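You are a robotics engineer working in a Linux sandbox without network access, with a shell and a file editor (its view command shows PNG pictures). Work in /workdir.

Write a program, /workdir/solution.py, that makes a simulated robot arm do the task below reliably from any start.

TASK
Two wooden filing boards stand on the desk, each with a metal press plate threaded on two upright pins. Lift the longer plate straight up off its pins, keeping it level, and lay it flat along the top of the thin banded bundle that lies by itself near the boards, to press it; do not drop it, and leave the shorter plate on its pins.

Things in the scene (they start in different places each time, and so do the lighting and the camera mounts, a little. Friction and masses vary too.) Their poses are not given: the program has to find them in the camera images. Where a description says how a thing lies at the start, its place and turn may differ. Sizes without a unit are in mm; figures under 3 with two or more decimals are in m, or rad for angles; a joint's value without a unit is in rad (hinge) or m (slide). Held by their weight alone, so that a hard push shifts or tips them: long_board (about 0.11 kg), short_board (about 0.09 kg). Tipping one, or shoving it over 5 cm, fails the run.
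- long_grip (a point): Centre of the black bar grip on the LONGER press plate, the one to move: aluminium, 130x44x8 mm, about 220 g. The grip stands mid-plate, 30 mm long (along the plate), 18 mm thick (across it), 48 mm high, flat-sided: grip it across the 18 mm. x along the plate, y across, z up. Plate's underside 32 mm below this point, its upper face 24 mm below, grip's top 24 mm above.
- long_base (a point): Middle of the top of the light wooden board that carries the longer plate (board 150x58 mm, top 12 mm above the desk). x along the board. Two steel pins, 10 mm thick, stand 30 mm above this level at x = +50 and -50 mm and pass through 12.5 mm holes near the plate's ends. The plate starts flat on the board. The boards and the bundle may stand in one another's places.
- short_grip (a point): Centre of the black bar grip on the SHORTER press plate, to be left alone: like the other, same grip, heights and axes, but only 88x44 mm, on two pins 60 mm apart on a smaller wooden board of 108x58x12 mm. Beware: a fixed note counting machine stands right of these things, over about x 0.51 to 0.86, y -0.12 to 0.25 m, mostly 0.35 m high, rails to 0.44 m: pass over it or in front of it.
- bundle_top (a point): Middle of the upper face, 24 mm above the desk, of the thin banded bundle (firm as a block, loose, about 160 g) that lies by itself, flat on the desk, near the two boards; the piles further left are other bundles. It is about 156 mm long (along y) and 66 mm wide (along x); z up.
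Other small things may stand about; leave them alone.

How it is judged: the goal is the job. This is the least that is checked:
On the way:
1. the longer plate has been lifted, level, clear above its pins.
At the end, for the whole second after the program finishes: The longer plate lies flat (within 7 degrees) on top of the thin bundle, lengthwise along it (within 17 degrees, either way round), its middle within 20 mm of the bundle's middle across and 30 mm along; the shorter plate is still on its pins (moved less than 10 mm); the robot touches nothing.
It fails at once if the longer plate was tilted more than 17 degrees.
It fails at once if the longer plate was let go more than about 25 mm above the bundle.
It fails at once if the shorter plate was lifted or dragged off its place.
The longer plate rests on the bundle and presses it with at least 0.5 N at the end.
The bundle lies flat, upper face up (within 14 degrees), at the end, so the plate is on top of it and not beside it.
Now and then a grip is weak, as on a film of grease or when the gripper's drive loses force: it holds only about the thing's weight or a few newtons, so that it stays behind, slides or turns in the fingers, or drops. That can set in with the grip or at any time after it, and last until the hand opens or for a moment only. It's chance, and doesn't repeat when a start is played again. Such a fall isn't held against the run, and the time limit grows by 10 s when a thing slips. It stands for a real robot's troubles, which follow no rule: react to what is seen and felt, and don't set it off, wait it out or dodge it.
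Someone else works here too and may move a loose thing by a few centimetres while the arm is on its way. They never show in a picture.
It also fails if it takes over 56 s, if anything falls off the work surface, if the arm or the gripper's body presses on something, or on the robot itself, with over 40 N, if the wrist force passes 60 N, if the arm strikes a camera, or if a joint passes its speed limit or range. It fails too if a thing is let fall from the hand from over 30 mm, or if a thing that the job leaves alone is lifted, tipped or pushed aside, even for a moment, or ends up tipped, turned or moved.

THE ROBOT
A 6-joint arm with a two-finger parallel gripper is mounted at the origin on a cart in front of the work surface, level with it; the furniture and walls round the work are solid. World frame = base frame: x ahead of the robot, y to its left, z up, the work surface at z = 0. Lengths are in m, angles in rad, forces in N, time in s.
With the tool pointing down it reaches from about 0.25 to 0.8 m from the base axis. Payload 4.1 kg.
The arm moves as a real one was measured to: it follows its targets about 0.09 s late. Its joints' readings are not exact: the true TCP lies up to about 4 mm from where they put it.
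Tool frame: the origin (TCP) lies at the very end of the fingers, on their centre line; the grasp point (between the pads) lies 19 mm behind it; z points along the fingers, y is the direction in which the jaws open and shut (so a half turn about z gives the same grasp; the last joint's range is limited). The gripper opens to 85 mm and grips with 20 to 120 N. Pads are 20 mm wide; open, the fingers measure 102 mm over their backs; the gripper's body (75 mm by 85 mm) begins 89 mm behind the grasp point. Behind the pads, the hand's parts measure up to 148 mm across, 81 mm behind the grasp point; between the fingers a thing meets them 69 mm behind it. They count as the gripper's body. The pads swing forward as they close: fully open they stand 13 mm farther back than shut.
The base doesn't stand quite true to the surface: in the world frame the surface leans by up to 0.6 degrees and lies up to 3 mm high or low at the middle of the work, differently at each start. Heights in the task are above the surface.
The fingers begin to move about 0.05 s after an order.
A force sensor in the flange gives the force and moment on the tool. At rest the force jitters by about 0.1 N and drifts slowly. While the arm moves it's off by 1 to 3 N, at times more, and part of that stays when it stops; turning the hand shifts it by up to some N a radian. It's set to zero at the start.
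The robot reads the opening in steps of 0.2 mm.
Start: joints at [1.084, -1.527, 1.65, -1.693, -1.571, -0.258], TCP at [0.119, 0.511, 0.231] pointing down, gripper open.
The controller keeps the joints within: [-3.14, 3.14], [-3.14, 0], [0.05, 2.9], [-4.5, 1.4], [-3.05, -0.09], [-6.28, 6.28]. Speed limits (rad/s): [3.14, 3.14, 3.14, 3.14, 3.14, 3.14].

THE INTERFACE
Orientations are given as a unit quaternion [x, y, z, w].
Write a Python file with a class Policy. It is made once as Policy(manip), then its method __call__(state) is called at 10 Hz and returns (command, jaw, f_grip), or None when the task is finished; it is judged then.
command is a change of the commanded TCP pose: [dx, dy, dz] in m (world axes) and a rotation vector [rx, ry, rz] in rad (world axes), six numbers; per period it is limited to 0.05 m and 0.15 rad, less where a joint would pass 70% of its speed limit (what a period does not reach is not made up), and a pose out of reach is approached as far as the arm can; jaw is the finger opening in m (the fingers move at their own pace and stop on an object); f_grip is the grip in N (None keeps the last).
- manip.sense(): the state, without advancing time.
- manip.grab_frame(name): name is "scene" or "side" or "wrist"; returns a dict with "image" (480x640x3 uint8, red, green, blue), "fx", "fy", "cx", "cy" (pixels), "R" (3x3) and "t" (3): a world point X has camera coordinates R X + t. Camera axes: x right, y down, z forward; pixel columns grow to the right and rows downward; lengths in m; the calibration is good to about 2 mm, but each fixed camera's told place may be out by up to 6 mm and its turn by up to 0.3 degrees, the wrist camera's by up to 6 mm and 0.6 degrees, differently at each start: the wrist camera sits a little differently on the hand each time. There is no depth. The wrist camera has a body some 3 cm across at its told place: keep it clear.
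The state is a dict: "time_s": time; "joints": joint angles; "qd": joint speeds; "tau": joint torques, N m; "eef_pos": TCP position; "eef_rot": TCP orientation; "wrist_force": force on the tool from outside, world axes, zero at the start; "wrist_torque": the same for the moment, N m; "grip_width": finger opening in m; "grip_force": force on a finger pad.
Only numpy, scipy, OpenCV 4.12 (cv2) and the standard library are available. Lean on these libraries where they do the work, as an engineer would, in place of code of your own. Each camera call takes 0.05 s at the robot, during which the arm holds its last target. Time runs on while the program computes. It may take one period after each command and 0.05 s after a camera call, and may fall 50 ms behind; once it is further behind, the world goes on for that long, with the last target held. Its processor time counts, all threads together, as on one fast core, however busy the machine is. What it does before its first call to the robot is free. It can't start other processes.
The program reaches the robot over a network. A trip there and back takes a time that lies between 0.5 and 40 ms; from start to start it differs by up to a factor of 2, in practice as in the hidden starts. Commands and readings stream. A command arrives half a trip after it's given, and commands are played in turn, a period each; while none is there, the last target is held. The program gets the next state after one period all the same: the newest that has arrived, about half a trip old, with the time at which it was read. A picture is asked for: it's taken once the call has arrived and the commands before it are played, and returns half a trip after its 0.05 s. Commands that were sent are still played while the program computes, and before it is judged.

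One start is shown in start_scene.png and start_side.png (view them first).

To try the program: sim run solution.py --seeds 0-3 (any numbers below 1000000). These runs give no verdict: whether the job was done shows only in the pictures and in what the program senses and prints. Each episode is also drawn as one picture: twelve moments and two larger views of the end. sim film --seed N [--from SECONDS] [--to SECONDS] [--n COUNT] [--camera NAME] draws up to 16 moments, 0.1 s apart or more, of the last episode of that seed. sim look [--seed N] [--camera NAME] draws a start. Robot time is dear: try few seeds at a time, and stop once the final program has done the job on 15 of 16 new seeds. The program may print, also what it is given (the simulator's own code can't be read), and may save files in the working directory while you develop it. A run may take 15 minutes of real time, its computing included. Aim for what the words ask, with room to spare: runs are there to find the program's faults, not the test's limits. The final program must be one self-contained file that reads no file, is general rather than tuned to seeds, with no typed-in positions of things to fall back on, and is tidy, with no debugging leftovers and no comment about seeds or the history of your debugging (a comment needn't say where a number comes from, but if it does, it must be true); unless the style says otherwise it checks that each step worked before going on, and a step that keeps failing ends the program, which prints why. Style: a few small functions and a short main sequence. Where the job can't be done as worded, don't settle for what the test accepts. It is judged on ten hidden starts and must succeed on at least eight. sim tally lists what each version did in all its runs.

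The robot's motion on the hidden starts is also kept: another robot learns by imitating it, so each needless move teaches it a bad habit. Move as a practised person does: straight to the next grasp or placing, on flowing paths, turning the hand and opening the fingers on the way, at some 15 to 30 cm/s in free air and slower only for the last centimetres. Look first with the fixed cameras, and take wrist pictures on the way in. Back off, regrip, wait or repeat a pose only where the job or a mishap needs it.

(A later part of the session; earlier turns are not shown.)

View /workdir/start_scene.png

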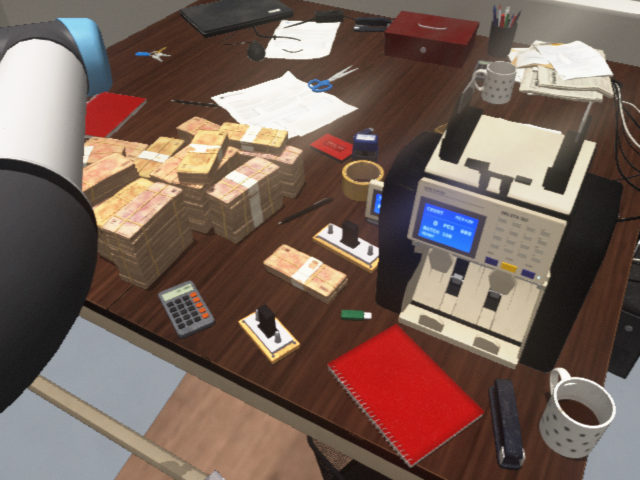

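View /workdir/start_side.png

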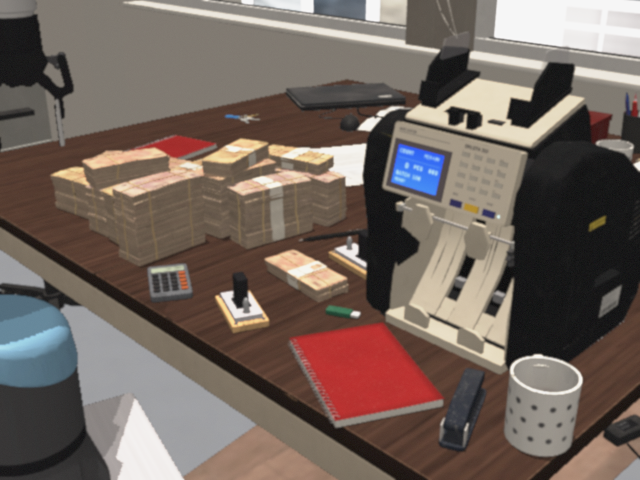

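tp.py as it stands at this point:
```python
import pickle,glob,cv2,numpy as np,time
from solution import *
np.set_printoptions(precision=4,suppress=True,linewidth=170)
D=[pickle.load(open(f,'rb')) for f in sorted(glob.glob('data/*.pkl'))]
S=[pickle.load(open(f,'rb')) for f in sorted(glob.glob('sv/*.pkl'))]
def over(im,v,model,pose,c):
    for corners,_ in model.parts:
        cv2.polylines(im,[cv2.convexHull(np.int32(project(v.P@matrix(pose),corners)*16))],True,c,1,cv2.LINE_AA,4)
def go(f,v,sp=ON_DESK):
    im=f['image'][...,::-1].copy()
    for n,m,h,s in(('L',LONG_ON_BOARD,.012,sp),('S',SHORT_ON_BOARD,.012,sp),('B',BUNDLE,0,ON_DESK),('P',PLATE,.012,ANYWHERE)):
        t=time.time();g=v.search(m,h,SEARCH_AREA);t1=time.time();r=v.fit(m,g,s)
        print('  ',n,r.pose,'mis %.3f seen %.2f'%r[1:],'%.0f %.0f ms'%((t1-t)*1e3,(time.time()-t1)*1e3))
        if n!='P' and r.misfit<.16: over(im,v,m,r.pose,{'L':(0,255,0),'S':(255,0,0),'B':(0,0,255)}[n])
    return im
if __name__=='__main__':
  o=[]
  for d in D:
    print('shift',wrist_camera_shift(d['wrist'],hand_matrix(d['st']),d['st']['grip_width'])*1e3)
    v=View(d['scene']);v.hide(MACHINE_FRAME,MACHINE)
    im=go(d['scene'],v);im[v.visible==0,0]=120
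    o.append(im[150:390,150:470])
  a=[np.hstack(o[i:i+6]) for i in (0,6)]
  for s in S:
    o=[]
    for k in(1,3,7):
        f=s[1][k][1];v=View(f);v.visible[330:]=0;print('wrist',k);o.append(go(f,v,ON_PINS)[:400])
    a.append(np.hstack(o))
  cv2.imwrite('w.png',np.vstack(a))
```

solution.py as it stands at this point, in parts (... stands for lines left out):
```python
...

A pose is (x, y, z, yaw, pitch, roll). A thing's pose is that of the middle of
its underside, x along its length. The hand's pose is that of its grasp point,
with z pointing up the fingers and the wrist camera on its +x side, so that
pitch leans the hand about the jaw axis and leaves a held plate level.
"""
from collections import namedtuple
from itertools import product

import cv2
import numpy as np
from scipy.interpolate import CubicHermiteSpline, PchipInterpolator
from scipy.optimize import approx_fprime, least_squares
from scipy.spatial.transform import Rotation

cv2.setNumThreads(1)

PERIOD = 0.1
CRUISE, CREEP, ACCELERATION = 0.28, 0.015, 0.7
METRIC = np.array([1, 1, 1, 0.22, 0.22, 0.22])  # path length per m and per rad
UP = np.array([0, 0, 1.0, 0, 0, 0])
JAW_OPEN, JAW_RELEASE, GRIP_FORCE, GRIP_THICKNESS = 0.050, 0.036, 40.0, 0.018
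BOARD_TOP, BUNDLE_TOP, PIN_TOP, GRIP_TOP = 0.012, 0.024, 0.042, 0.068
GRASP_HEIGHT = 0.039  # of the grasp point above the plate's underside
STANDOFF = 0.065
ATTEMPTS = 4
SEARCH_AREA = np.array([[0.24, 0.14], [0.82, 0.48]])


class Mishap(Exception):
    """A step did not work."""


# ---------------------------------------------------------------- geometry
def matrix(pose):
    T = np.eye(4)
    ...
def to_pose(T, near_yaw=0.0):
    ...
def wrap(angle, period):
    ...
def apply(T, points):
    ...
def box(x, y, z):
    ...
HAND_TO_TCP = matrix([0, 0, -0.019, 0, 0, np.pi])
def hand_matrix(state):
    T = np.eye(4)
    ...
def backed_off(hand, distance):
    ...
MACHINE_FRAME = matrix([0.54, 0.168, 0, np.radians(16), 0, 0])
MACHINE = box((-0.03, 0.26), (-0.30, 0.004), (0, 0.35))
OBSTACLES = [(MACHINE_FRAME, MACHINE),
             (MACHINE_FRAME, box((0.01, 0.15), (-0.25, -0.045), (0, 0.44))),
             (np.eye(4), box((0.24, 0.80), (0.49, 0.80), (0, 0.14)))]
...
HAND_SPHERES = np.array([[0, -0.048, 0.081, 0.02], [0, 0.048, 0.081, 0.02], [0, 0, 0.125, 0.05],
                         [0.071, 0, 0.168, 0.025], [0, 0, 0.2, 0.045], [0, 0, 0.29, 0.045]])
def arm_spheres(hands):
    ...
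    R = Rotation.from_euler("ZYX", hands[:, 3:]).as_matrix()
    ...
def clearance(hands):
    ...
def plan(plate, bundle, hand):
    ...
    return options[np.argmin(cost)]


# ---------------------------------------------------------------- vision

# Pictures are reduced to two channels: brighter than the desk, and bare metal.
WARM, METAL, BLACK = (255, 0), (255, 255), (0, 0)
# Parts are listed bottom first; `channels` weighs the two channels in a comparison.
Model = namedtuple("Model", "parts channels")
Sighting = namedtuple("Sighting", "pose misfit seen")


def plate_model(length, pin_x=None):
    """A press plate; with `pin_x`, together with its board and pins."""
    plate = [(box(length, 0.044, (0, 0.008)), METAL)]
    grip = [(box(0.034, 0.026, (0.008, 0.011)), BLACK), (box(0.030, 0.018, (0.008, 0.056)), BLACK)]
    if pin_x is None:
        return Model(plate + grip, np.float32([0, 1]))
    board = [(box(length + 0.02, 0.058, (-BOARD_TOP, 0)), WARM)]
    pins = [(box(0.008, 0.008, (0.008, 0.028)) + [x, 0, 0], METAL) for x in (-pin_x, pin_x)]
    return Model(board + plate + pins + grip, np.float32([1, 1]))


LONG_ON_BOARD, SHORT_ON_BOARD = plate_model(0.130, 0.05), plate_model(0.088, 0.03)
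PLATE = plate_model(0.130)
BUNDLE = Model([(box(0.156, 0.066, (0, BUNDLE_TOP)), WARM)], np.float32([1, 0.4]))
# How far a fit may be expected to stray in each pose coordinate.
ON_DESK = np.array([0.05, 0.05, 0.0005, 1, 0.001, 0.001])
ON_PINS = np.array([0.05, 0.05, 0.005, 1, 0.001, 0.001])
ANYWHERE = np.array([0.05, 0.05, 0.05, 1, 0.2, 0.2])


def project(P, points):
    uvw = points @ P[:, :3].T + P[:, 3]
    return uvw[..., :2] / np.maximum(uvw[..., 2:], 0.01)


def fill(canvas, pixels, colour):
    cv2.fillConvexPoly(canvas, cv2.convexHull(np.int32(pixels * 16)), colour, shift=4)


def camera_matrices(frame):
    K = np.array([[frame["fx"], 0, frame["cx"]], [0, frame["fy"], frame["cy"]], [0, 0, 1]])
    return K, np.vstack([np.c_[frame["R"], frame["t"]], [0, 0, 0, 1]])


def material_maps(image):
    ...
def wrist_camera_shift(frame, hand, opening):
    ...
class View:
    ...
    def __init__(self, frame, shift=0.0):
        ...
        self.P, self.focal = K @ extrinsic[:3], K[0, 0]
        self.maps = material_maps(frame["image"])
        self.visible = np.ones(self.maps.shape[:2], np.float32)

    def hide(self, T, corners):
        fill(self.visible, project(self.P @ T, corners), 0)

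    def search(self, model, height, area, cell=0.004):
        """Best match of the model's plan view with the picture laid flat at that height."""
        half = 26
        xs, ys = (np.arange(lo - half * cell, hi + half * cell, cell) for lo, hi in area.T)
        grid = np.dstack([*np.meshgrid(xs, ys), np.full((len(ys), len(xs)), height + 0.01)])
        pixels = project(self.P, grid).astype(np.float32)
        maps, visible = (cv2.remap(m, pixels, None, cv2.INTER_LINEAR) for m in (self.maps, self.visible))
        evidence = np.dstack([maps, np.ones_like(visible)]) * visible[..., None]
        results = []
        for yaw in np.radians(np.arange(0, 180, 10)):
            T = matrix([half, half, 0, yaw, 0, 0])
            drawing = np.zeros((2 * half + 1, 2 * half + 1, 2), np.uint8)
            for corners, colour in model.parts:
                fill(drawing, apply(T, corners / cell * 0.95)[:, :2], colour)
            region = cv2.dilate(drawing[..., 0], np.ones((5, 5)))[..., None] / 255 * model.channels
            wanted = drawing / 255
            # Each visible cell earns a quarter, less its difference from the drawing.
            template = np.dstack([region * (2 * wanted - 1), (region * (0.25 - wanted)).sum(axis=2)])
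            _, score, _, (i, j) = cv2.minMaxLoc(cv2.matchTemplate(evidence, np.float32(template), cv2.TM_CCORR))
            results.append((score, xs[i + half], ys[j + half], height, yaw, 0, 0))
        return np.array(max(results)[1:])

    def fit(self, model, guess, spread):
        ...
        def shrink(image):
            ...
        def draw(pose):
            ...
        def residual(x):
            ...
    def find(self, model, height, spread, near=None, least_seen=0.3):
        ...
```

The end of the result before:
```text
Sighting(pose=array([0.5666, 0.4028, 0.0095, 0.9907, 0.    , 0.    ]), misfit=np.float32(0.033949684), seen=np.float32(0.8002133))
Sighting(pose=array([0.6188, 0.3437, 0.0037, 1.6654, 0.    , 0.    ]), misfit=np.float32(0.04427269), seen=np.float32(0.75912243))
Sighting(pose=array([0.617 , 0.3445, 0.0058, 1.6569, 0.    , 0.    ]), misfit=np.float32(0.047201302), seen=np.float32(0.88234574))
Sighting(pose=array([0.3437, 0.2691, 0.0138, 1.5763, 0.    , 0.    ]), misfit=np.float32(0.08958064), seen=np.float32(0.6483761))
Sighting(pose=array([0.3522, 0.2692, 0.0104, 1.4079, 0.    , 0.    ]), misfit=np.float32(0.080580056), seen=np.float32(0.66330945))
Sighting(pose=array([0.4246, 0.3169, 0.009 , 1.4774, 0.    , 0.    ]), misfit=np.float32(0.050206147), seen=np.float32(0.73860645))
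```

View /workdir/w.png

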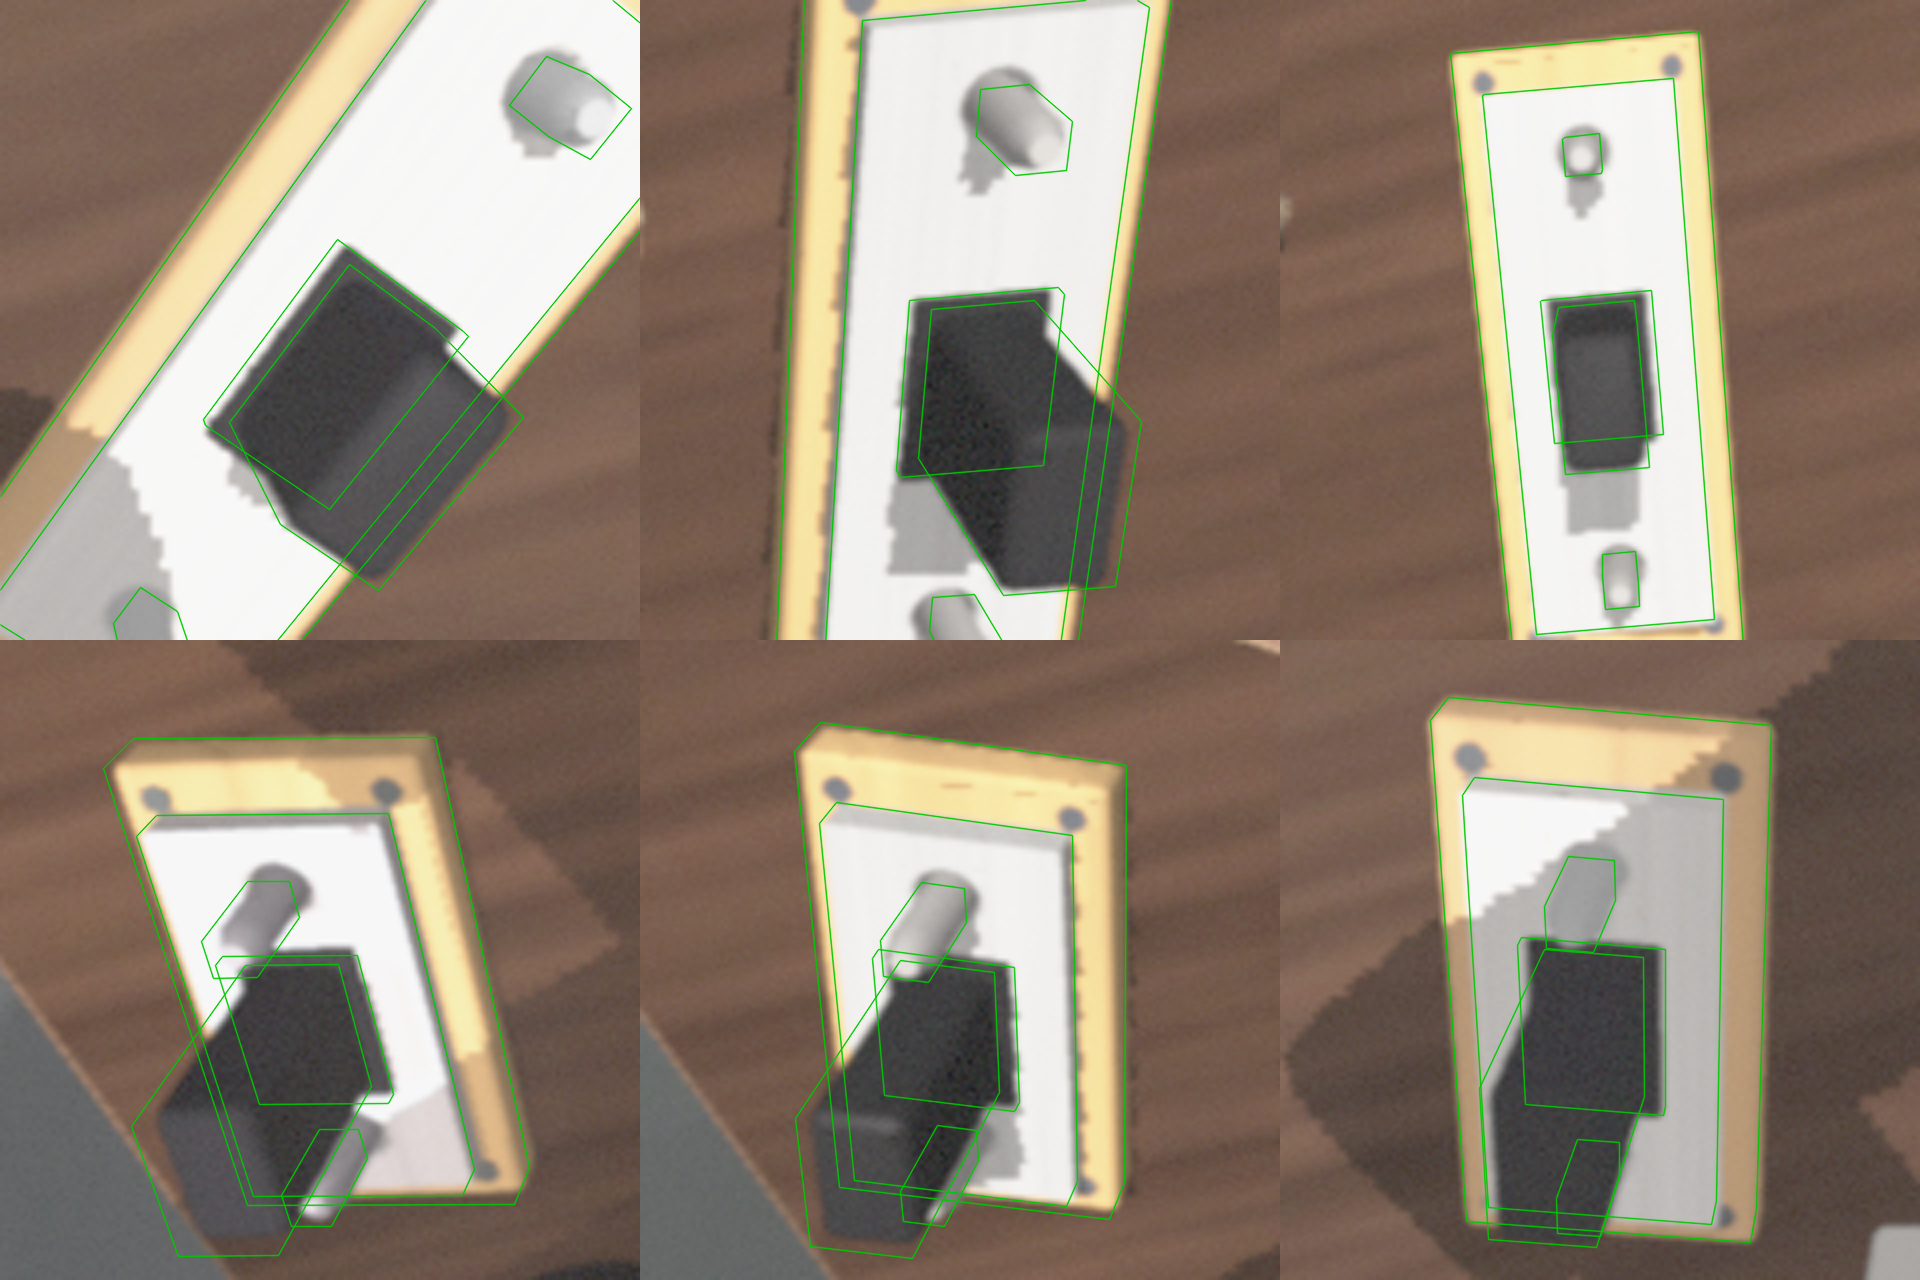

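```bash
cd /workdir; python3 - <<'E'
s=open('solution.py').read()
s=s.replace("from scipy.interpolate","from scipy.fft import irfft2, rfft2\nfrom scipy.interpolate")
a=s.index("# Parts are listed bottom first");b=s.index("# How far a fit may")
s=s[:a]+'''Sighting = namedtuple("Sighting", "pose misfit seen")
# The desk area that is searched, as a grid of cells.
CELL = 0.004
GRID = np.dstack(np.meshgrid(0.16 + CELL * np.arange(192), 0.05 + CELL * np.arange(128)))
WORK_AREA = np.all((GRID > (0.25, 0.15)) & (GRID < (0.80, 0.47)), axis=2)
YAWS = np.radians(np.arange(0, 180, 10))
'''+s[b:]
s=s.replace("SEARCH_AREA = np.array([[0.24, 0.14], [0.82, 0.48]])\n","")
s=s.replace('''def camera_matrices''','''class Model:
    """Coloured boxes, bottom first; `channels` weighs the two channels in a comparison."""

    def __init__(self, parts, channels):
        self.parts, self.channels = parts, np.float32(channels)
        self.spectra = np.conj(rfft2(np.float32([self.template(yaw) for yaw in YAWS])))

    def template(self, yaw):
        """Plan view in which each visible cell earns 0.35, less its difference from the picture."""
        rows, columns = WORK_AREA.shape
        T = matrix([columns // 2, rows // 2, 0, yaw, 0, 0])
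        drawing = np.zeros((rows, columns, 2), np.uint8)
        for corners, colour in self.parts:
            fill(drawing, apply(T, corners / CELL)[:, :2], colour)
        region = cv2.dilate(drawing[..., 0], np.ones((5, 5)))[..., None] / 255 * self.channels
        wanted = drawing / 255
        template = np.dstack([region * (2 * wanted - 1), (region * (0.35 - wanted)).sum(axis=2)])
        return np.fft.ifftshift(template, axes=(0, 1)).transpose(2, 0, 1)


def plate_model(length, pin_x=None):
    """A press plate; with `pin_x`, together with its board and pins."""
    plate = [(box(length, 0.044, (0, 0.008)), METAL)]
    # The grip is drawn a little slim: its corners are round and the bright plate blooms over it.
    grip = [(box(0.032, 0.021, (0.008, 0.010)), BLACK), (box(0.027, 0.014, (0.008, 0.055)), BLACK)]
    if pin_x is None:
        return Model(plate + grip, (0, 1))
    board = [(box(length + 0.02, 0.058, (-BOARD_TOP, 0)), WARM)]
    pins = [(box(0.007, 0.007, (0.008, 0.027)) + [x, 0, 0], METAL) for x in (-pin_x, pin_x)]
    return Model(board + plate + pins + grip, (1, 1))


LONG_ON_BOARD, SHORT_ON_BOARD = plate_model(0.130, 0.05), plate_model(0.088, 0.03)
PLATE = plate_model(0.130)
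BUNDLE = Model([(box(0.156, 0.066, (0, BUNDLE_TOP)), WARM)], (1, 0.4))


def camera_matrices''')
a=s.index("    def search(");b=s.index("    def fit(")
s=s[:a]+'''    def search(self, model, height, area):
        """Best matches, best first, of the model's plan view with the picture laid flat."""
        pixels = np.float32(project(self.P, np.dstack([GRID, np.full(area.shape, height + 0.01)])))
        maps, visible = (cv2.remap(m, pixels, None, cv2.INTER_LINEAR) for m in (self.maps, self.visible))
        evidence = np.stack([*cv2.split(maps), np.ones_like(visible)]) * visible
        scores = irfft2((model.spectra * rfft2(evidence)).sum(axis=1))
        best = scores.max(axis=0) * area
        while best.max() > 10:
            i, j = np.unravel_index(best.argmax(), best.shape)
            yield np.r_[GRID[i, j], height, YAWS[scores[:, i, j].argmax()], 0, 0]
            cv2.circle(best, (j, i), 8, 0, cv2.FILLED)

'''+s[b:]
a=s.index("    def find(")
s=s[:a]+'''    def find(self, model, height, spread, near=None, least_seen=0.25):
        """The model's pose, anywhere or within a few centimetres of `near`; None if not seen."""
        area = WORK_AREA if near is None else np.linalg.norm(GRID - near[:2], axis=2) < 0.07
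        for guess in islice(self.search(model, height, area), 3):
            sighting = self.fit(model, guess, spread)
            if sighting.misfit < MAX_MISFIT and sighting.seen > least_seen:
                return sighting.pose
        return None
'''
s=s.replace("import product","import islice, product").replace("# The desk area that","MAX_MISFIT = 0.14\n# The desk area that")
open('solution.py','w').write(s)
t=open('tp.py').read()
a=t.index("        t=time.time()");b=t.index("    return im")
t=t[:a]+'''        t=time.time();G=list(islice(v.search(m,h,WORK_AREA),3));t1=time.time();R=[v.fit(m,g,s) for g in G]
        print('  ',n,R[0].pose if R else None,' | '.join('mis %.3f seen %.2f'%r[1:] for r in R),'%.0f ms'%((t1-t)*1e3))
        if n!='P' and R and R[0].misfit<.14: over(im,v,m,R[0].pose,{'L':(0,255,0),'S':(255,0,0),'B':(0,0,255)}[n])
'''+t[b:]
open('tp.py','w').write(t)
E
OMP_NUM_THREADS=1 python3 tp.py
```

```text
shift [ 2.6468  2.6657 -2.6717]
   L [0.5721 0.4105 0.012  0.9655 0.     0.    ] mis 0.068 seen 0.82 | mis 0.221 seen 0.81 | mis 0.218 seen 0.37 19 ms
   S [0.4293 0.3294 0.012  1.4435 0.     0.    ] mis 0.042 seen 0.76 | mis 0.160 seen 0.79 | mis 0.145 seen 0.74 7 ms
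   B [0.2344 0.1549 0.     1.8445 0.     0.    ] mis 0.106 seen 1.04 | mis 0.084 seen 0.54 | mis 0.252 seen 0.99 6 ms
   P [0.5708 0.4089 0.0135 0.9574 0.0034 0.0014] mis 0.068 seen 0.74 | mis 0.014 seen 0.00 | mis 0.347 seen 0.67 6 ms
shift [-2.8563  1.7085 -3.543 ]
   L [0.3839 0.2902 0.012  1.5545 0.     0.    ] mis 0.050 seen 0.81 | mis 0.240 seen 0.75 | mis 0.002 seen 0.00 6 ms
   S [0.4994 0.3227 0.012  1.7829 0.     0.    ] mis 0.054 seen 0.71 | mis 0.193 seen 0.77 | mis 0.263 seen 0.69 6 ms
   B [0.6141 0.3598 0.     1.8102 0.     0.    ] mis 0.048 seen 1.02 | mis 0.104 seen 1.04 | mis 0.172 seen 0.98 6 ms
   P [0.3816 0.2889 0.0147 1.5258 0.0675 0.1439] mis 0.075 seen 0.67 | mis 0.004 seen 0.00 | mis 0.002 seen 0.00 6 ms
shift [ 2.072   3.108  -0.0004]
   L [0.6141 0.3541 0.012  1.6311 0.     0.    ] mis 0.040 seen 0.71 | mis 0.216 seen 0.84 | mis 0.233 seen 0.38 6 ms
   S [0.3473 0.2799 0.012  1.4018 0.     0.    ] mis 0.049 seen 0.78 | mis 0.289 seen 0.69 | mis 0.188 seen 0.68 6 ms
   B [0.4539 0.391  0.     2.7777 0.     0.    ] mis 0.057 seen 1.04 | mis 0.115 seen 1.06 | mis 0.056 seen 0.99 6 ms
   P [0.6116 0.352  0.0143 1.6177 0.016  0.0568] mis 0.049 seen 0.59 | mis 0.266 seen 0.32 | mis 0.021 seen 0.00 7 ms
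shift [ 0.9985 -0.8584 -4.4089]
   L [0.3862 0.322  0.012  1.3567 0.     0.    ] mis 0.048 seen 0.83 | mis 0.227 seen 0.77 | mis 0.374 seen 0.83 6 ms
   S [0.5043 0.3299 0.012  1.3628 0.     0.    ] mis 0.049 seen 0.71 | mis 0.166 seen 0.78 | mis 0.159 seen 0.76 7 ms
   B [0.6186 0.3459 0.     1.7048 0.     0.    ] mis 0.069 seen 1.02 | mis 0.099 seen 1.05 | mis 0.069 seen 0.97 7 ms
   P [0.3873 0.3243 0.0097 1.3454 0.0147 0.0543] mis 0.077 seen 0.71 | mis 0.369 seen 0.67 | mis 0.015 seen 0.00 6 ms
shift [ 2.6775 -6.3189 -0.8991]
   L [0.5994 0.318  0.012  1.152  0.     0.    ] mis 0.049 seen 0.77 | mis 0.174 seen 0.39 | mis 0.330 seen 0.74 21 ms
   S [0.5999 0.3196 0.012  1.1675 0.     0.    ] mis 0.168 seen 0.73 | mis 0.162 seen 0.74 | mis 0.284 seen 0.72 7 ms
   B [0.3691 0.2897 0.     2.1066 0.     0.    ] mis 0.066 seen 1.04 | mis 0.092 seen 1.04 | mis 0.066 seen 0.99 7 ms
   P [0.6    0.3195 0.0104 1.1471 0.0139 0.0666] mis 0.071 seen 0.67 | mis 0.233 seen 0.38 | mis 0.001 seen 0.00 7 ms
shift [ 1.2609 -3.2855  1.8239]
   L [0.6077 0.3764 0.012  1.1264 0.     0.    ] mis 0.055 seen 0.78 | mis 0.276 seen 0.83 | mis 0.236 seen 0.83 39 ms
   S [0.3415 0.2777 0.012  1.5773 0.     0.    ] mis 0.042 seen 0.73 | mis 0.156 seen 0.74 | mis 0.156 seen 0.77 7 ms
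   B [0.4639 0.3572 0.     1.9428 0.     0.    ] mis 0.065 seen 1.01 | mis 0.117 seen 1.06 | mis 0.063 seen 1.05 7 ms
   P [0.6065 0.3749 0.0131 1.1003 0.0232 0.01  ] mis 0.081 seen 0.74 | mis 0.332 seen 0.68 | mis 0.000 seen 0.00 7 ms
shift [ 2.8013 -0.18   -5.265 ]
   L [0.514  0.3625 0.012  1.5265 0.     0.    ] mis 0.038 seen 0.77 | mis 0.213 seen 0.72 | mis 0.167 seen 0.40 10 ms
   S [0.6241 0.3216 0.012  1.37   0.     0.    ] mis 0.041 seen 0.70 | mis 0.293 seen 0.75 | mis 0.271 seen 0.77 7 ms
   B [0.3998 0.2901 0.     1.6056 0.     0.    ] mis 0.052 seen 1.01 | mis 0.120 seen 1.06 | mis 0.052 seen 0.98 7 ms
   P [0.5091 0.3576 0.0195 1.5121 0.028  0.0631] mis 0.050 seen 0.66 | mis 0.371 seen 0.69 | mis 0.211 seen 0.31 7 ms
shift [-0.6207  0.4193 -2.6691]
   L [0.5955 0.3231 0.012  1.8182 0.     0.    ] mis 0.041 seen 0.73 | mis 0.172 seen 0.35 | mis 0.239 seen 0.74 6 ms
   S [0.4719 0.4119 0.012  1.6368 0.     0.    ] mis 0.050 seen 0.69 | mis 0.280 seen 0.69 | mis 0.181 seen 0.70 6 ms
   B [0.385  0.3028 0.     2.8867 0.     0.    ] mis 0.067 seen 1.03 | mis 0.121 seen 1.05 | mis 0.100 seen 1.07 6 ms
   P [0.5924 0.3197 0.0158 1.7636 0.0625 0.0607] mis 0.046 seen 0.60 | mis 0.199 seen 0.29 | mis 0.030 seen 0.00 7 ms
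shift [-0.4177 -0.7304 -3.5433]
   L [0.5106 0.3645 0.012  1.19   0.     0.    ] mis 0.046 seen 0.81 | mis 0.245 seen 0.78 | mis 0.384 seen 0.84 8 ms
   S [0.3567 0.2901 0.012  1.7504 0.     0.    ] mis 0.049 seen 0.74 | mis 0.156 seen 0.74 | mis 0.151 seen 0.75 7 ms
   B [0.621  0.3509 0.     1.4124 0.     0.    ] mis 0.075 seen 1.02 | mis 0.193 seen 0.98 | mis 0.118 seen 1.07 6 ms
   P [0.509  0.3626 0.0138 1.1872 0.0015 0.007 ] mis 0.082 seen 0.71 | mis 0.008 seen 0.00 | mis 0.002 seen 0.00 6 ms
shift [ 3.6481 -1.1381 -3.545 ]
   L [0.4791 0.3678 0.012  1.8512 0.     0.    ] mis 0.036 seen 0.73 | mis 0.244 seen 0.85 | mis 0.378 seen 0.84 7 ms
   S [0.3734 0.3086 0.012  1.5501 0.     0.    ] mis 0.047 seen 0.71 | mis 0.186 seen 0.69 | mis 0.175 seen 0.68 6 ms
   B [0.6274 0.3321 0.     1.3035 0.     0.    ] mis 0.078 seen 1.02 | mis 0.121 seen 1.05 | mis 0.293 seen 1.02 6 ms
   P [0.4779 0.3663 0.0128 1.817  0.0381 0.0526] mis 0.043 seen 0.62 | mis 0.346 seen 0.66 | mis 0.010 seen 0.00 6 ms
shift [-2.924   1.7363  1.825 ]
   L [0.5263 0.3667 0.012  1.1838 0.     0.    ] mis 0.058 seen 0.81 | mis 0.228 seen 0.76 | mis 0.352 seen 0.83 22 ms
   S [0.3835 0.2752 0.012  1.9079 0.     0.    ] mis 0.043 seen 0.72 | mis 0.159 seen 0.73 | mis 0.169 seen 0.75 7 ms
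   B [0.6355 0.3297 0.     1.4564 0.     0.    ] mis 0.063 seen 0.95 | mis 0.102 seen 1.05 | mis 0.063 seen 0.90 7 ms
   P [0.5278 0.3691 0.0101 1.1708 0.0006 0.0477] mis 0.073 seen 0.70 | mis 0.147 seen 0.42 | mis 0.012 seen 0.00 7 ms
shift [3.1249 3.4651 0.9064]
   L [0.5131 0.3555 0.012  1.3198 0.     0.    ] mis 0.052 seen 0.77 | mis 0.011 seen 0.00 | mis 0.299 seen 0.82 7 ms
   S [0.639  0.318  0.012  1.3833 0.     0.    ] mis 0.065 seen 0.67 | mis 0.211 seen 0.71 | mis 0.162 seen 0.70 7 ms
   B [0.363  0.3298 0.     1.5752 0.     0.    ] mis 0.064 seen 1.03 | mis 0.174 seen 0.97 | mis 0.066 seen 0.98 8 ms
   P [0.5124 0.3555 0.0126 1.2951 0.0351 0.0457] mis 0.074 seen 0.65 | mis 0.364 seen 0.25 | mis 0.240 seen 0.32 7 ms
wrist 1
   L [0.5665 0.4046 0.0094 0.9922 0.     0.    ] mis 0.025 seen 0.82 | mis 0.250 seen 0.73 | mis 0.345 seen 0.81 7 ms
   S [0.4271 0.3204 0.0086 1.4842 0.     0.    ] mis 0.036 seen 0.84 | mis 0.206 seen 0.93 | mis 0.183 seen 0.96 6 ms
   B [0.6625 0.2879 0.     0.2954 0.     0.    ] mis 0.071 seen 0.59 | mis 0.311 seen 1.01 | mis 0.073 seen 0.60 7 ms
   P [0.5639 0.4052 0.0147 0.9817 0.0295 0.0952] mis 0.037 seen 0.75 | mis 1.000 seen 0.00 | mis 1.000 seen 0.00 6 ms
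wrist 3
   L [0.5649 0.4007 0.0135 0.99   0.     0.    ] mis 0.016 seen 0.92 | mis 0.225 seen 0.79 | mis 0.289 seen 0.65 7 ms
   S [0.4263 0.3171 0.0161 1.4801 0.     0.    ] mis 0.043 seen 0.80 | mis 0.163 seen 0.98 | mis 0.258 seen 0.93 6 ms
   B [0.6608 0.2835 0.     0.2773 0.     0.    ] mis 0.088 seen 1.02 | mis 0.105 seen 0.98 | mis 0.269 seen 1.01 6 ms
   P [0.5647 0.4006 0.0138 0.9919 0.0028 0.0139] mis 0.023 seen 0.88 | mis 0.217 seen 0.47 | mis 0.254 seen 0.62 6 ms
wrist 7
   L [0.566  0.403  0.0109 0.9913 0.     0.    ] mis 0.024 seen 0.83 | mis 0.252 seen 0.40 | mis 0.113 seen 0.34 7 ms
   S [0.426  0.3194 0.0135 1.4942 0.     0.    ] mis 0.049 seen 0.80 | mis 0.194 seen 1.06 | mis 0.203 seen 0.38 7 ms
   B [0.6606 0.2857 0.     0.2959 0.     0.    ] mis 0.072 seen 1.02 | mis 0.078 seen 0.89 | mis 0.067 seen 0.95 7 ms
   P [ 0.5662  0.403   0.0104  0.9935 -0.0126  0.028 ] mis 0.026 seen 0.78 | mis 0.097 seen 0.32 | mis 0.236 seen 0.40 7 ms
wrist 1
   L [0.6205 0.3462 0.0034 1.6612 0.     0.    ] mis 0.045 seen 0.77 | mis 0.113 seen 0.50 | mis 0.254 seen 0.56 6 ms
   S [0.353  0.2702 0.0088 1.4214 0.     0.    ] mis 0.028 seen 0.61 | mis 0.199 seen 0.94 | mis 0.304 seen 0.93 7 ms
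   B [0.456  0.3825 0.     2.7842 0.     0.    ] mis 0.067 seen 1.02 | mis 0.067 seen 1.00 | mis 0.063 seen 0.95 7 ms
   P [ 0.6164  0.347   0.0091  1.6832 -0.0502  0.1122] mis 0.043 seen 0.68 | mis 0.259 seen 0.47 | mis 0.115 seen 0.41 7 ms
wrist 3
   L [0.6171 0.3446 0.0077 1.6573 0.     0.    ] mis 0.025 seen 0.90 | mis 0.231 seen 0.62 | mis 0.327 seen 0.92 7 ms
   S [0.3594 0.2709 0.0186 1.3915 0.     0.    ] mis 0.096 seen 0.72 | mis 0.191 seen 1.10 | mis 0.202 seen 1.13 7 ms
   B [0.4594 0.3794 0.     2.7872 0.     0.    ] mis 0.068 seen 1.02 | mis 0.065 seen 0.93 | mis 0.066 seen 1.00 7 ms
   P [ 0.6171  0.344   0.0044  1.657  -0.01   -0.0103] mis 0.030 seen 0.85 | mis 0.265 seen 0.46 | mis 1.000 seen 0.00 6 ms
wrist 7
   L [0.6179 0.344  0.005  1.6589 0.     0.    ] mis 0.034 seen 0.81 | mis 0.172 seen 0.66 | mis 0.218 seen 0.24 7 ms
   S [0.3542 0.2705 0.0136 1.421  0.     0.    ] mis 0.065 seen 0.70 | mis 0.203 seen 1.04 | mis 0.285 seen 0.91 6 ms
   B [0.4737 0.3725 0.     2.784  0.     0.    ] mis 0.059 seen 1.03 | mis 0.056 seen 0.93 | mis 0.079 seen 1.04 7 ms
   P [ 0.6165  0.3449  0.0078  1.665  -0.0171  0.0383] mis 0.056 seen 0.74 | mis 0.180 seen 0.52 | mis 0.053 seen 0.24 7 ms
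wrist 1
   L [0.6089 0.3756 0.0035 1.1503 0.     0.    ] mis 0.047 seen 0.77 | mis 0.153 seen 0.51 | mis 0.239 seen 0.53 19 ms
   S [0.3438 0.2687 0.0034 1.6125 0.     0.    ] mis 0.046 seen 0.58 | mis 0.204 seen 0.90 | mis 0.311 seen 0.86 7 ms
   B [0.4653 0.3538 0.     1.9786 0.     0.    ] mis 0.076 seen 1.02 | mis 0.080 seen 0.97 | mis 0.085 seen 1.02 7 ms
   P [0.606  0.3763 0.0073 1.1358 0.033  0.1216] mis 0.035 seen 0.67 | mis 0.205 seen 0.42 | mis 0.297 seen 0.43 7 ms
wrist 3
   L [0.6064 0.3715 0.0047 1.1424 0.     0.    ] mis 0.024 seen 0.90 | mis 0.216 seen 0.55 | mis 0.294 seen 0.93 6 ms
   S [0.607  0.3736 0.0385 1.1626 0.     0.    ] mis 0.182 seen 1.03 | mis 0.094 seen 0.68 | mis 0.198 seen 1.08 6 ms
   B [0.4661 0.348  0.     1.9906 0.     0.    ] mis 0.106 seen 1.02 | mis 0.112 seen 0.95 | mis 0.109 seen 1.02 6 ms
   P [ 0.6063  0.3715  0.0037  1.1449 -0.0034  0.0192] mis 0.030 seen 0.86 | mis 0.214 seen 0.43 | mis 0.198 seen 0.18 7 ms
wrist 7
   L [0.608  0.3713 0.0021 1.1497 0.     0.    ] mis 0.036 seen 0.77 | mis 0.199 seen 0.67 | mis 0.230 seen 0.36 6 ms
   S [0.5942 0.3861 0.0457 1.2041 0.     0.    ] mis 0.213 seen 0.98 | mis 0.082 seen 0.67 | mis 0.290 seen 0.86 7 ms
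   B [0.4662 0.3492 0.     1.9867 0.     0.    ] mis 0.087 seen 1.02 | mis 0.111 seen 0.91 | mis 0.109 seen 1.11 6 ms
   P [ 0.6039  0.3742  0.0095  1.1728 -0.0453  0.1547] mis 0.042 seen 0.68 | mis 0.207 seen 0.47 | mis 0.235 seen 0.34 7 ms
```

```bash
cd /workdir; python3 - <<'E'
s=open('solution.py').read()
s=s.replace("(GRID > (0.25, 0.15))","(GRID > (0.30, 0.18))")
s=s.replace("ANYWHERE = np.array([0.05, 0.05, 0.05, 1, 0.2, 0.2])","ANYWHERE = np.array([0.05, 0.05, 0.03, 1, 0.1, 0.04])")
a=s.index("    def find(")
s=s[:a]+'''    def find(self, model, height, spread, least_seen, near=None, not_at=None):
        """The model's pose, or None; `near` and `not_at` are poses that narrow the search."""
        area = WORK_AREA if near is None else np.linalg.norm(GRID - near[:2], axis=2) < 0.07
        for guess in islice(self.search(model, height, area), 3):
            pose, misfit, seen = self.fit(model, guess, spread)
            taken = not_at is not None and np.linalg.norm((pose - not_at)[:2]) < 0.045
            if misfit < MAX_MISFIT and seen > least_seen and not taken:
                return pose
        return None


# ---------------------------------------------------------------- the robot

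def step_lengths(length, speed, top_speed, end_speed):
    """Distance to cover in each period along a path, with limited acceleration."""
    steps, change = [], ACCELERATION * PERIOD
    while (left := length - sum(steps)) > 0.4 * max(end_speed, CREEP) * PERIOD or not steps:
        braking = np.sqrt((end_speed + change / 2) ** 2 + 2 * ACCELERATION * left) - change
        speed = max(min(speed + change, top_speed, braking), end_speed if speed >= end_speed else CREEP, CREEP)
        steps.append(speed * PERIOD)
    return np.array(steps) * length / sum(steps)


class Robot:
    """Smooth moves and wrist pictures. Moves are generators of commands."""

    def __init__(self, manip, state):
        self.manip, self.state = manip, state
        self.pose, self.velocity = to_pose(hand_matrix(state)), np.zeros(6)
        self.jaw, self.holding = JAW_OPEN, False
        frame = manip.grab_frame("wrist")
        self.mount = camera_matrices(frame)[1] @ hand_matrix(state)
        self.camera_shift = wrist_camera_shift(frame, hand_matrix(state), state["grip_width"])

    def look(self):
        """A wrist picture with the hand's own parts masked, and where the hand was."""
        frame = self.manip.grab_frame("wrist")
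        view = View(frame, self.camera_shift)
        hand = np.linalg.inv(camera_matrices(frame)[1]) @ self.mount
        half = self.state["grip_width"] / 2
        for side in (-1, 1):
            view.hide(hand, box(0.024, (side * (half - 0.001), side * (half + 0.012)), (-0.02, 0.05)))
        view.hide(hand, box((-0.05, 0.015), 0.16, (0.04, 0.11)))
        return view, hand

    def step(self, pose):
        before, after = matrix(self.pose) @ HAND_TO_TCP, matrix(pose) @ HAND_TO_TCP
        turn = Rotation.from_matrix(after[:3, :3] @ before[:3, :3].T).as_rotvec()
        self.pose, self.velocity = pose, (pose - self.pose) / PERIOD
        yield np.r_[after[:3, 3] - before[:3, 3], turn], self.jaw, GRIP_FORCE
        if self.holding and self.state["grip_width"] < GRIP_THICKNESS - 0.005:
            raise Mishap("the plate slipped out of the fingers")

    def glide(self, knots, end_speed=0.0, heading=None, top_speed=CRUISE):
        """Flow from the present motion through `knots`, ending along `heading`."""
        points = np.vstack([self.pose, knots])
        chords = np.r_[0, np.cumsum(np.linalg.norm(np.diff(points, axis=0) * METRIC, axis=1) + 1e-6)]
        tangents = PchipInterpolator(chords, points).derivative()(chords)
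        speed = np.linalg.norm(self.velocity * METRIC)
        if speed > CREEP / 2:
            tangents[0] = self.velocity / speed
        if heading is not None:
            tangents[-1] = heading / np.linalg.norm(heading * METRIC)
        spline = CubicHermiteSpline(chords, points, tangents)
        u = np.linspace(0, chords[-1], 200)
        arc = np.r_[0, np.cumsum(np.linalg.norm(np.diff(spline(u), axis=0) * METRIC, axis=1))]
        rest = self.state["wrist_force"]
        for pose in spline(np.interp(np.cumsum(step_lengths(arc[-1], speed, top_speed, end_speed)), arc, u)):
            yield from self.step(pose)
            if np.linalg.norm(self.state["wrist_force"] - rest) > BUMP_FORCE:
                yield from self.stop()
                raise Mishap("the hand met something")
        if end_speed == 0:
            self.velocity = np.zeros(6)

    def stop(self):
        """Take back the part of the commanded motion that the arm has not yet made."""
        yield from self.step(to_pose(hand_matrix(self.state), self.pose[3]))
        self.velocity = np.zeros(6)

    def touch_down(self, depth):
        """Creep down until the load is felt to land, or by `depth` at most."""
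        forces = []
        for _ in range(int(depth / (CREEP * PERIOD))):
            yield from self.step(self.pose - UP * CREEP * PERIOD)
            forces.append(self.state["wrist_force"][2])
            if forces[-1] - min(forces) > TOUCH_FORCE:
                break
        yield from self.stop()

    def move_jaw(self, opening):
        """Move the fingers and wait until they are there or press on something."""
        self.jaw, self.holding = opening, False
        for _ in range(10):
            yield from self.step(self.pose)
            width = self.state["grip_width"]
            if abs(width - opening) < 0.004 or (opening < width and self.state["grip_force"] > GRIP_FORCE / 2):
                return


# ---------------------------------------------------------------- the job

def newest(seen, known):
    return known if seen is None else seen


class Job:
    """What is known of the things, and the steps that move the plate."""

    def __init__(self, robot):
        self.robot = robot
        self.plate = self.board = self.short = self.bundle = None
        self.on_pins = True  # until the plate has first been gripped
        self.desk = 0.0  # height of the desk as the wrist camera finds it
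        self.hold = self.hold_seen = None  # the plate in the hand's frame: as used, as last pictured
        self.place_yaw = None

    def find_bundle(self, view, least_seen):
        bundle = view.find(BUNDLE, self.desk, ON_DESK, least_seen, self.bundle, self.board)
        self.bundle = newest(bundle, self.bundle)
        return bundle is not None

    def find_plate(self, view, least_seen, near=None):
        if self.on_pins:
            plate = view.find(LONG_ON_BOARD, self.desk + BOARD_TOP, ON_PINS, least_seen, near)
            self.board = newest(plate, self.board)
        else:
            plate = view.find(PLATE, self.desk + BOARD_TOP, ANYWHERE, least_seen, near, self.short)
        self.plate = newest(plate, self.plate)
        return plate is not None

    def survey(self, view):
        """Update all the things from one picture; True if the plate is in it."""
        self.find_bundle(view, 0.25)
        found = self.find_plate(view, 0.4)
        if self.short is None:
            self.short = view.find(SHORT_ON_BOARD, BOARD_TOP, ON_DESK, 0.4, not_at=self.board)
        return found

    def search_from_above(self):
        """For a thing that is hidden or lost: rise and look down along the work area."""
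        robot = self.robot
        middle = GRID[WORK_AREA].mean(axis=0)
        yaw = robot.pose[3] + wrap(np.pi / 2 - robot.pose[3], 2 * np.pi)
        for offset in (-0.08, 0.08):
            above = np.r_[middle + (offset, 0.03), 0.26, yaw, 0, 0]
            rise = [backed_off(robot.pose, 0.08)] if robot.pose[2] < 0.2 else []
            yield from robot.glide(rise + [above])
            self.survey(robot.look()[0])
            if self.plate is not None and self.bundle is not None:
                return
        raise Mishap("cannot find the " + ("longer plate" if self.plate is None else "bundle"))

    def grasp_pose(self, lean=None):
        """The hand on the grip; `lean` is planned anew unless given."""
        yaw = self.robot.pose[3]
        if lean is None:
            yaw, lean, self.place_yaw = plan(self.plate, self.bundle, self.robot.pose)
        half_turn = np.pi * np.round((yaw - self.plate[3]) / np.pi)
        self.plate = to_pose(matrix(self.plate) @ matrix([0, 0, 0, half_turn, 0, 0]), yaw)
        self.hold = np.linalg.inv(matrix([0, 0, GRASP_HEIGHT, 0, lean, 0]))
        return self.hand_for(self.plate), lean

    def hand_for(self, plate):
        return to_pose(matrix(plate) @ np.linalg.inv(self.hold), plate[3])

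    def reach(self):
        """Go to the grip, correcting the aim with two wrist pictures on the way."""
        robot = self.robot
        robot.jaw = JAW_OPEN
        grasp, lean = self.grasp_pose()
        way = backed_off(grasp, STANDOFF) - robot.pose
        distance = np.linalg.norm(way[:2])
        if distance > 0.2:
            lookout = robot.pose + way * (1 - 0.1 / distance)
            lookout[2] = grasp[2] + 0.15
            yield from robot.glide([lookout], 0.22, way / distance - 0.45 * UP)
            self.survey(robot.look()[0])
            grasp, lean = self.grasp_pose()
        yield from robot.glide([backed_off(grasp, STANDOFF)], 0.10, backed_off(grasp, -1) - grasp)
        if not self.find_plate(robot.look()[0], 0.35, self.plate):
            self.plate = None
            raise Mishap("the plate is not where it was seen")
        if self.on_pins:
            self.desk = self.plate[2] - BOARD_TOP
        aimed = grasp
        grasp, _ = self.grasp_pose(lean)
        realign = [backed_off(grasp, STANDOFF - 0.015)] if np.linalg.norm(((grasp - aimed) * METRIC)[[0, 1, 3]]) > 0.012 else []
        yield from robot.glide(realign + [grasp], 0, backed_off(grasp, -1) - grasp, 0.12)

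    def grip(self):
        robot = self.robot
        yield from robot.step(robot.pose)
        yield from robot.move_jaw(0.0)
        self.on_pins = False
        if abs(robot.state["grip_width"] - GRIP_THICKNESS) > 0.004:
            raise Mishap("the fingers did not close on the grip")
        robot.holding = True
        self.hold_seen = self.hold
        self.check_hold(0.008)

    def check_hold(self, tolerance=0.004):
        """Picture the plate in the hand and allow for any slip. Returns the view past the plate."""
        view, hand = self.robot.look()
        expected = to_pose(hand @ self.hold_seen)
        pose, misfit, _ = view.fit(PLATE, expected, ANYWHERE)
        if misfit > HOLD_MISFIT:
            raise Mishap("the plate is not in the hand as it should be")
        seen = np.linalg.inv(hand) @ matrix(pose)
        if np.abs((pose - expected) * [1, 1, 1, 0, 0.06, 0]).max() > tolerance:
            print("the plate has shifted in the fingers")
            self.hold = seen @ np.linalg.inv(self.hold_seen) @ self.hold
        self.hold_seen = seen
        view.hide(matrix(pose), box(0.134, 0.048, (0, 0.008)))
        view.hide(matrix(pose), PLATE.parts[-1][0])
        return view

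    def held_plate(self):
        return to_pose(matrix(self.robot.pose) @ self.hold, self.robot.pose[3])

    def lift(self):
        """Straight up until the plate is clear above the pins."""
        robot = self.robot
        clear = max(self.desk + PIN_TOP + 0.012, self.plate[2] + 0.025)
        yield from robot.glide([robot.pose + UP * (clear - self.plate[2])], 0.07, UP, 0.10)
        self.find_bundle(self.check_hold(), 0.4)
        sag = clear - self.held_plate()[2]
        if sag > 0.013:
            yield from self.set_down(self.plate)
            raise Mishap("the plate slid down in the fingers")
        if sag > 0.003:
            yield from robot.glide([robot.pose + UP * sag], 0.07, UP)

    def place_pose(self):
        """The plate on the bundle, a little off centre if the machine leaves the hand no room."""
        self.place_yaw += wrap(self.bundle[3] - self.place_yaw, np.pi)
        place = np.r_[self.bundle[:2], self.desk + BUNDLE_TOP, self.place_yaw, 0, 0]
        place[:2] += MACHINE_FRAME[:2, 1] * np.clip(0.012 - clearance(self.hand_for(place))[0], 0, 0.006)
        return place

    def carry(self):
        """Arch over to just above the bundle, high enough for the other grip if it is in the way."""
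        start, end = self.held_plate(), self.place_pose() + UP * HOVER
        way = end - start
        height = self.desk + GRIP_TOP + 0.018
        if self.short is not None:
            route = np.linspace(start[:2], end[:2], 20)
            if np.linalg.norm(route - self.short[:2], axis=1).min() > 0.10:
                height = self.desk + PIN_TOP + 0.028
        bend = min(0.3, 0.035 / np.linalg.norm(way * METRIC))
        arch = [start + way * bend, end - way * bend]
        for knot in arch:
            knot[2] = max(height, start[2] + 0.005)
        yield from self.robot.glide([self.hand_for(p) for p in arch + [end]], 0.06, -UP)

    def lay(self):
        """Look past the plate for the bundle, follow it if it was moved, and set the plate on it."""
        for _ in range(3):
            if not self.find_bundle(self.check_hold(), 0.08):
                print("the bundle is hidden: going by where it was last seen")
            place = self.place_pose()
            if np.linalg.norm((place - self.held_plate())[:2]) < 0.015:
                break
            yield from self.robot.glide([self.hand_for(place + UP * HOVER)], 0.03, -UP)
        yield from self.set_down(place)

    def set_down(self, place):
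        yield from self.robot.glide([self.hand_for(place + UP * 0.005)], CREEP, -UP, 0.08)
        yield from self.robot.touch_down(0.014)

    def let_go(self):
        """Open, draw back along the fingers, and look at what lies there."""
        robot = self.robot
        if robot.state["grip_width"] < JAW_RELEASE:
            yield from robot.move_jaw(JAW_RELEASE)
        yield from robot.glide([backed_off(robot.pose, 0.09)])
        view, _ = robot.look()
        if not self.find_plate(view, 0.3):
            self.plate = None
        elif not self.on_pins:
            view.hide(matrix(self.plate), box(0.134, 0.048, (0, 0.008)))
            view.hide(matrix(self.plate), PLATE.parts[-1][0])
        self.find_bundle(view, 0.15)

    def plate_on_bundle(self):
        if self.plate is None or self.bundle is None:
            return False
        along, across, _, yaw, _, _ = to_pose(np.linalg.inv(matrix(self.bundle)) @ matrix(self.plate))
        return abs(along) < 0.02 and abs(across) < 0.013 and abs(wrap(yaw, np.pi)) < 0.19


def main(robot):
    job = Job(robot)
    scene = View(robot.manip.grab_frame("scene"))
    scene.hide(MACHINE_FRAME, MACHINE)
    job.survey(scene)
    for _ in range(ATTEMPTS):
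        try:
            if job.plate is None or job.bundle is None:
                yield from job.search_from_above()
            yield from job.reach()
            yield from job.grip()
            yield from job.lift()
            yield from job.carry()
            yield from job.lay()
        except Mishap as mishap:
            print(mishap)
        yield from job.let_go()
        if job.plate_on_bundle():
            print("done: the plate lies on the bundle")
            return
    print(f"giving up: the plate is not on the bundle after {ATTEMPTS} attempts")


class Policy:
    def __init__(self, manip):
        self.manip, self.robot, self.commands = manip, None, None

    def __call__(self, state):
        if self.robot is None:
            self.robot = Robot(self.manip, state)
            self.commands = main(self.robot)
        self.robot.state = state
        return next(self.commands, None)
'''
s=s.replace("STANDOFF = 0.065\n","STANDOFF, HOVER = 0.065, 0.03  # last looks: short of the grip, above the bundle\nTOUCH_FORCE, BUMP_FORCE = 3.5, 14.0\n")
s=s.replace("MAX_MISFIT = 0.14","MAX_MISFIT, HOLD_MISFIT = 0.14, 0.25")
open('solution.py','w').write(s)
E
cat > devtail.py <<'E'

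# ======== dev logging
import pickle as _pk, time as _tm, os as _os
np.set_printoptions(precision=4,suppress=True,linewidth=200)
_L={'st':[],'fr':[],'fit':[],'cmd':[]}
_fit=View.fit
def _f(self,model,guess,spread):
    r=_fit(self,model,guess,spread)
    n={id(PLATE):'P',id(BUNDLE):'B',id(LONG_ON_BOARD):'L',id(SHORT_ON_BOARD):'S'}[id(model)]
    _L['fit'].append((len(_L['fr'])-1,n,self.P,guess,tuple(r),self.visible>0));return r
View.fit=_f
_plan=plan
def plan(*a):
    r=_plan(*a);print('plan',np.degrees(r).round());return r
class _M:
    def __init__(s,m): s.m=m
    def grab_frame(s,n):
        f=s.m.grab_frame(n);_L['fr'].append((_L['st'][-1]['time_s'],f));return f
_P=Policy
class Policy(_P):
    def __init__(s,m): _P.__init__(s,_M(m)); s.id=_tm.time_ns()
    def __call__(s,st):
        _L['st'].append(st)
        r=None
        try:
            r=_P.__call__(s,st); _L['cmd'].append((s.robot.pose,s.robot.jaw))
        finally:
            if r is None:
                print('log',s.id,'shift',s.robot.camera_shift*1e3,'minclear',clearance(np.array([to_pose(hand_matrix(x)) for x in _L['st']])).min().round(3))
                _os.makedirs('logs',exist_ok=True);_pk.dump(_L,open(f'logs/{s.id}.pkl','wb'))
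        return r
E
cat > show.py <<'E'
import sys,glob,pickle
from solution import *
np.set_printoptions(precision=4,suppress=True,linewidth=200)
M={'P':PLATE,'B':BUNDLE,'L':LONG_ON_BOARD,'S':SHORT_ON_BOARD};C={'P':(255,0,255),'L':(0,255,0),'S':(255,0,0),'B':(0,0,255)}
rows=[]
for a in [a for a in sys.argv[1:] if a!='-t']:
    L=pickle.load(open(glob.glob(f'logs/*{a}.pkl')[0],'rb'));o=[];print('==',a)
    for k,(t,f) in enumerate(L['fr']):
        if k==0: continue
        im=f['image'][...,::-1].copy();vis=None
        for kk,n,P,g,(pose,mis,seen),v in L['fit']:
            if kk!=k: continue
            print(k,'t=%.1f'%t,n,pose,'mis %.3f seen %.2f'%(mis,seen),('d '+str((pose-g)*1e3)) if n=='P' else '');vis=v
            if mis<.25:
              for c,_ in M[n].parts: cv2.polylines(im,[cv2.convexHull(np.int32(project(P@matrix(pose),c)*16))],True,C[n],1,cv2.LINE_AA,4)
        if vis is not None: cv2.drawContours(im,cv2.findContours(vis.astype('u1'),1,2)[0],-1,(255,255,0),1)
        cv2.putText(im,'%s %d t=%.1f'%(a,k,t),(5,20),0,.7,(0,255,255),2)
        o.append(cv2.resize(im,(480,360),interpolation=cv2.INTER_AREA))
    while len(o)%4:o.append(o[0]*0)
    rows+=[np.hstack(o[i:i+4]) for i in range(0,len(o),4)]
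    if '-t' in sys.argv:
        p=None
        for s,(c,j) in zip(L['st'],L['cmd']):
            h=to_pose(hand_matrix(s));v=0 if p is None else np.linalg.norm(c[:3]-p[:3])*10;p=c
            print('%.2f'%s['time_s'],h[:5],'cz %.4f v %.2f'%(c[2],v),s['wrist_force'].round(1),'w %.1f f %.1f'%(s['grip_width']*1e3,s['grip_force']))
cv2.imwrite('w.png',np.vstack(rows))
E
cat > r.sh <<'E'
cat solution.py devtail.py $2 > dev.py; sim run dev.py --seeds $1
E
sh r.sh 1
```

```text
seed 1: ran (8.47 s)
  peaks (forces smoothed over 0.04 s; joint_speed as a share of its limit): {'wrist_N': 18.99, 'joint_speed': 0.27}
  printed:
    plan [ 89.  15. 105.]
    plan [ 91.  15. 105.]
    the plate has shifted in the fingers
    the hand met something
    done: the plate lies on the bundle
    log 1799223700004620075 shift [-3.0714  1.6449 -2.6698] minclear 0.02
seed 1 drawn, picture: /workdir/pics/film_16_1.png
1 run
```

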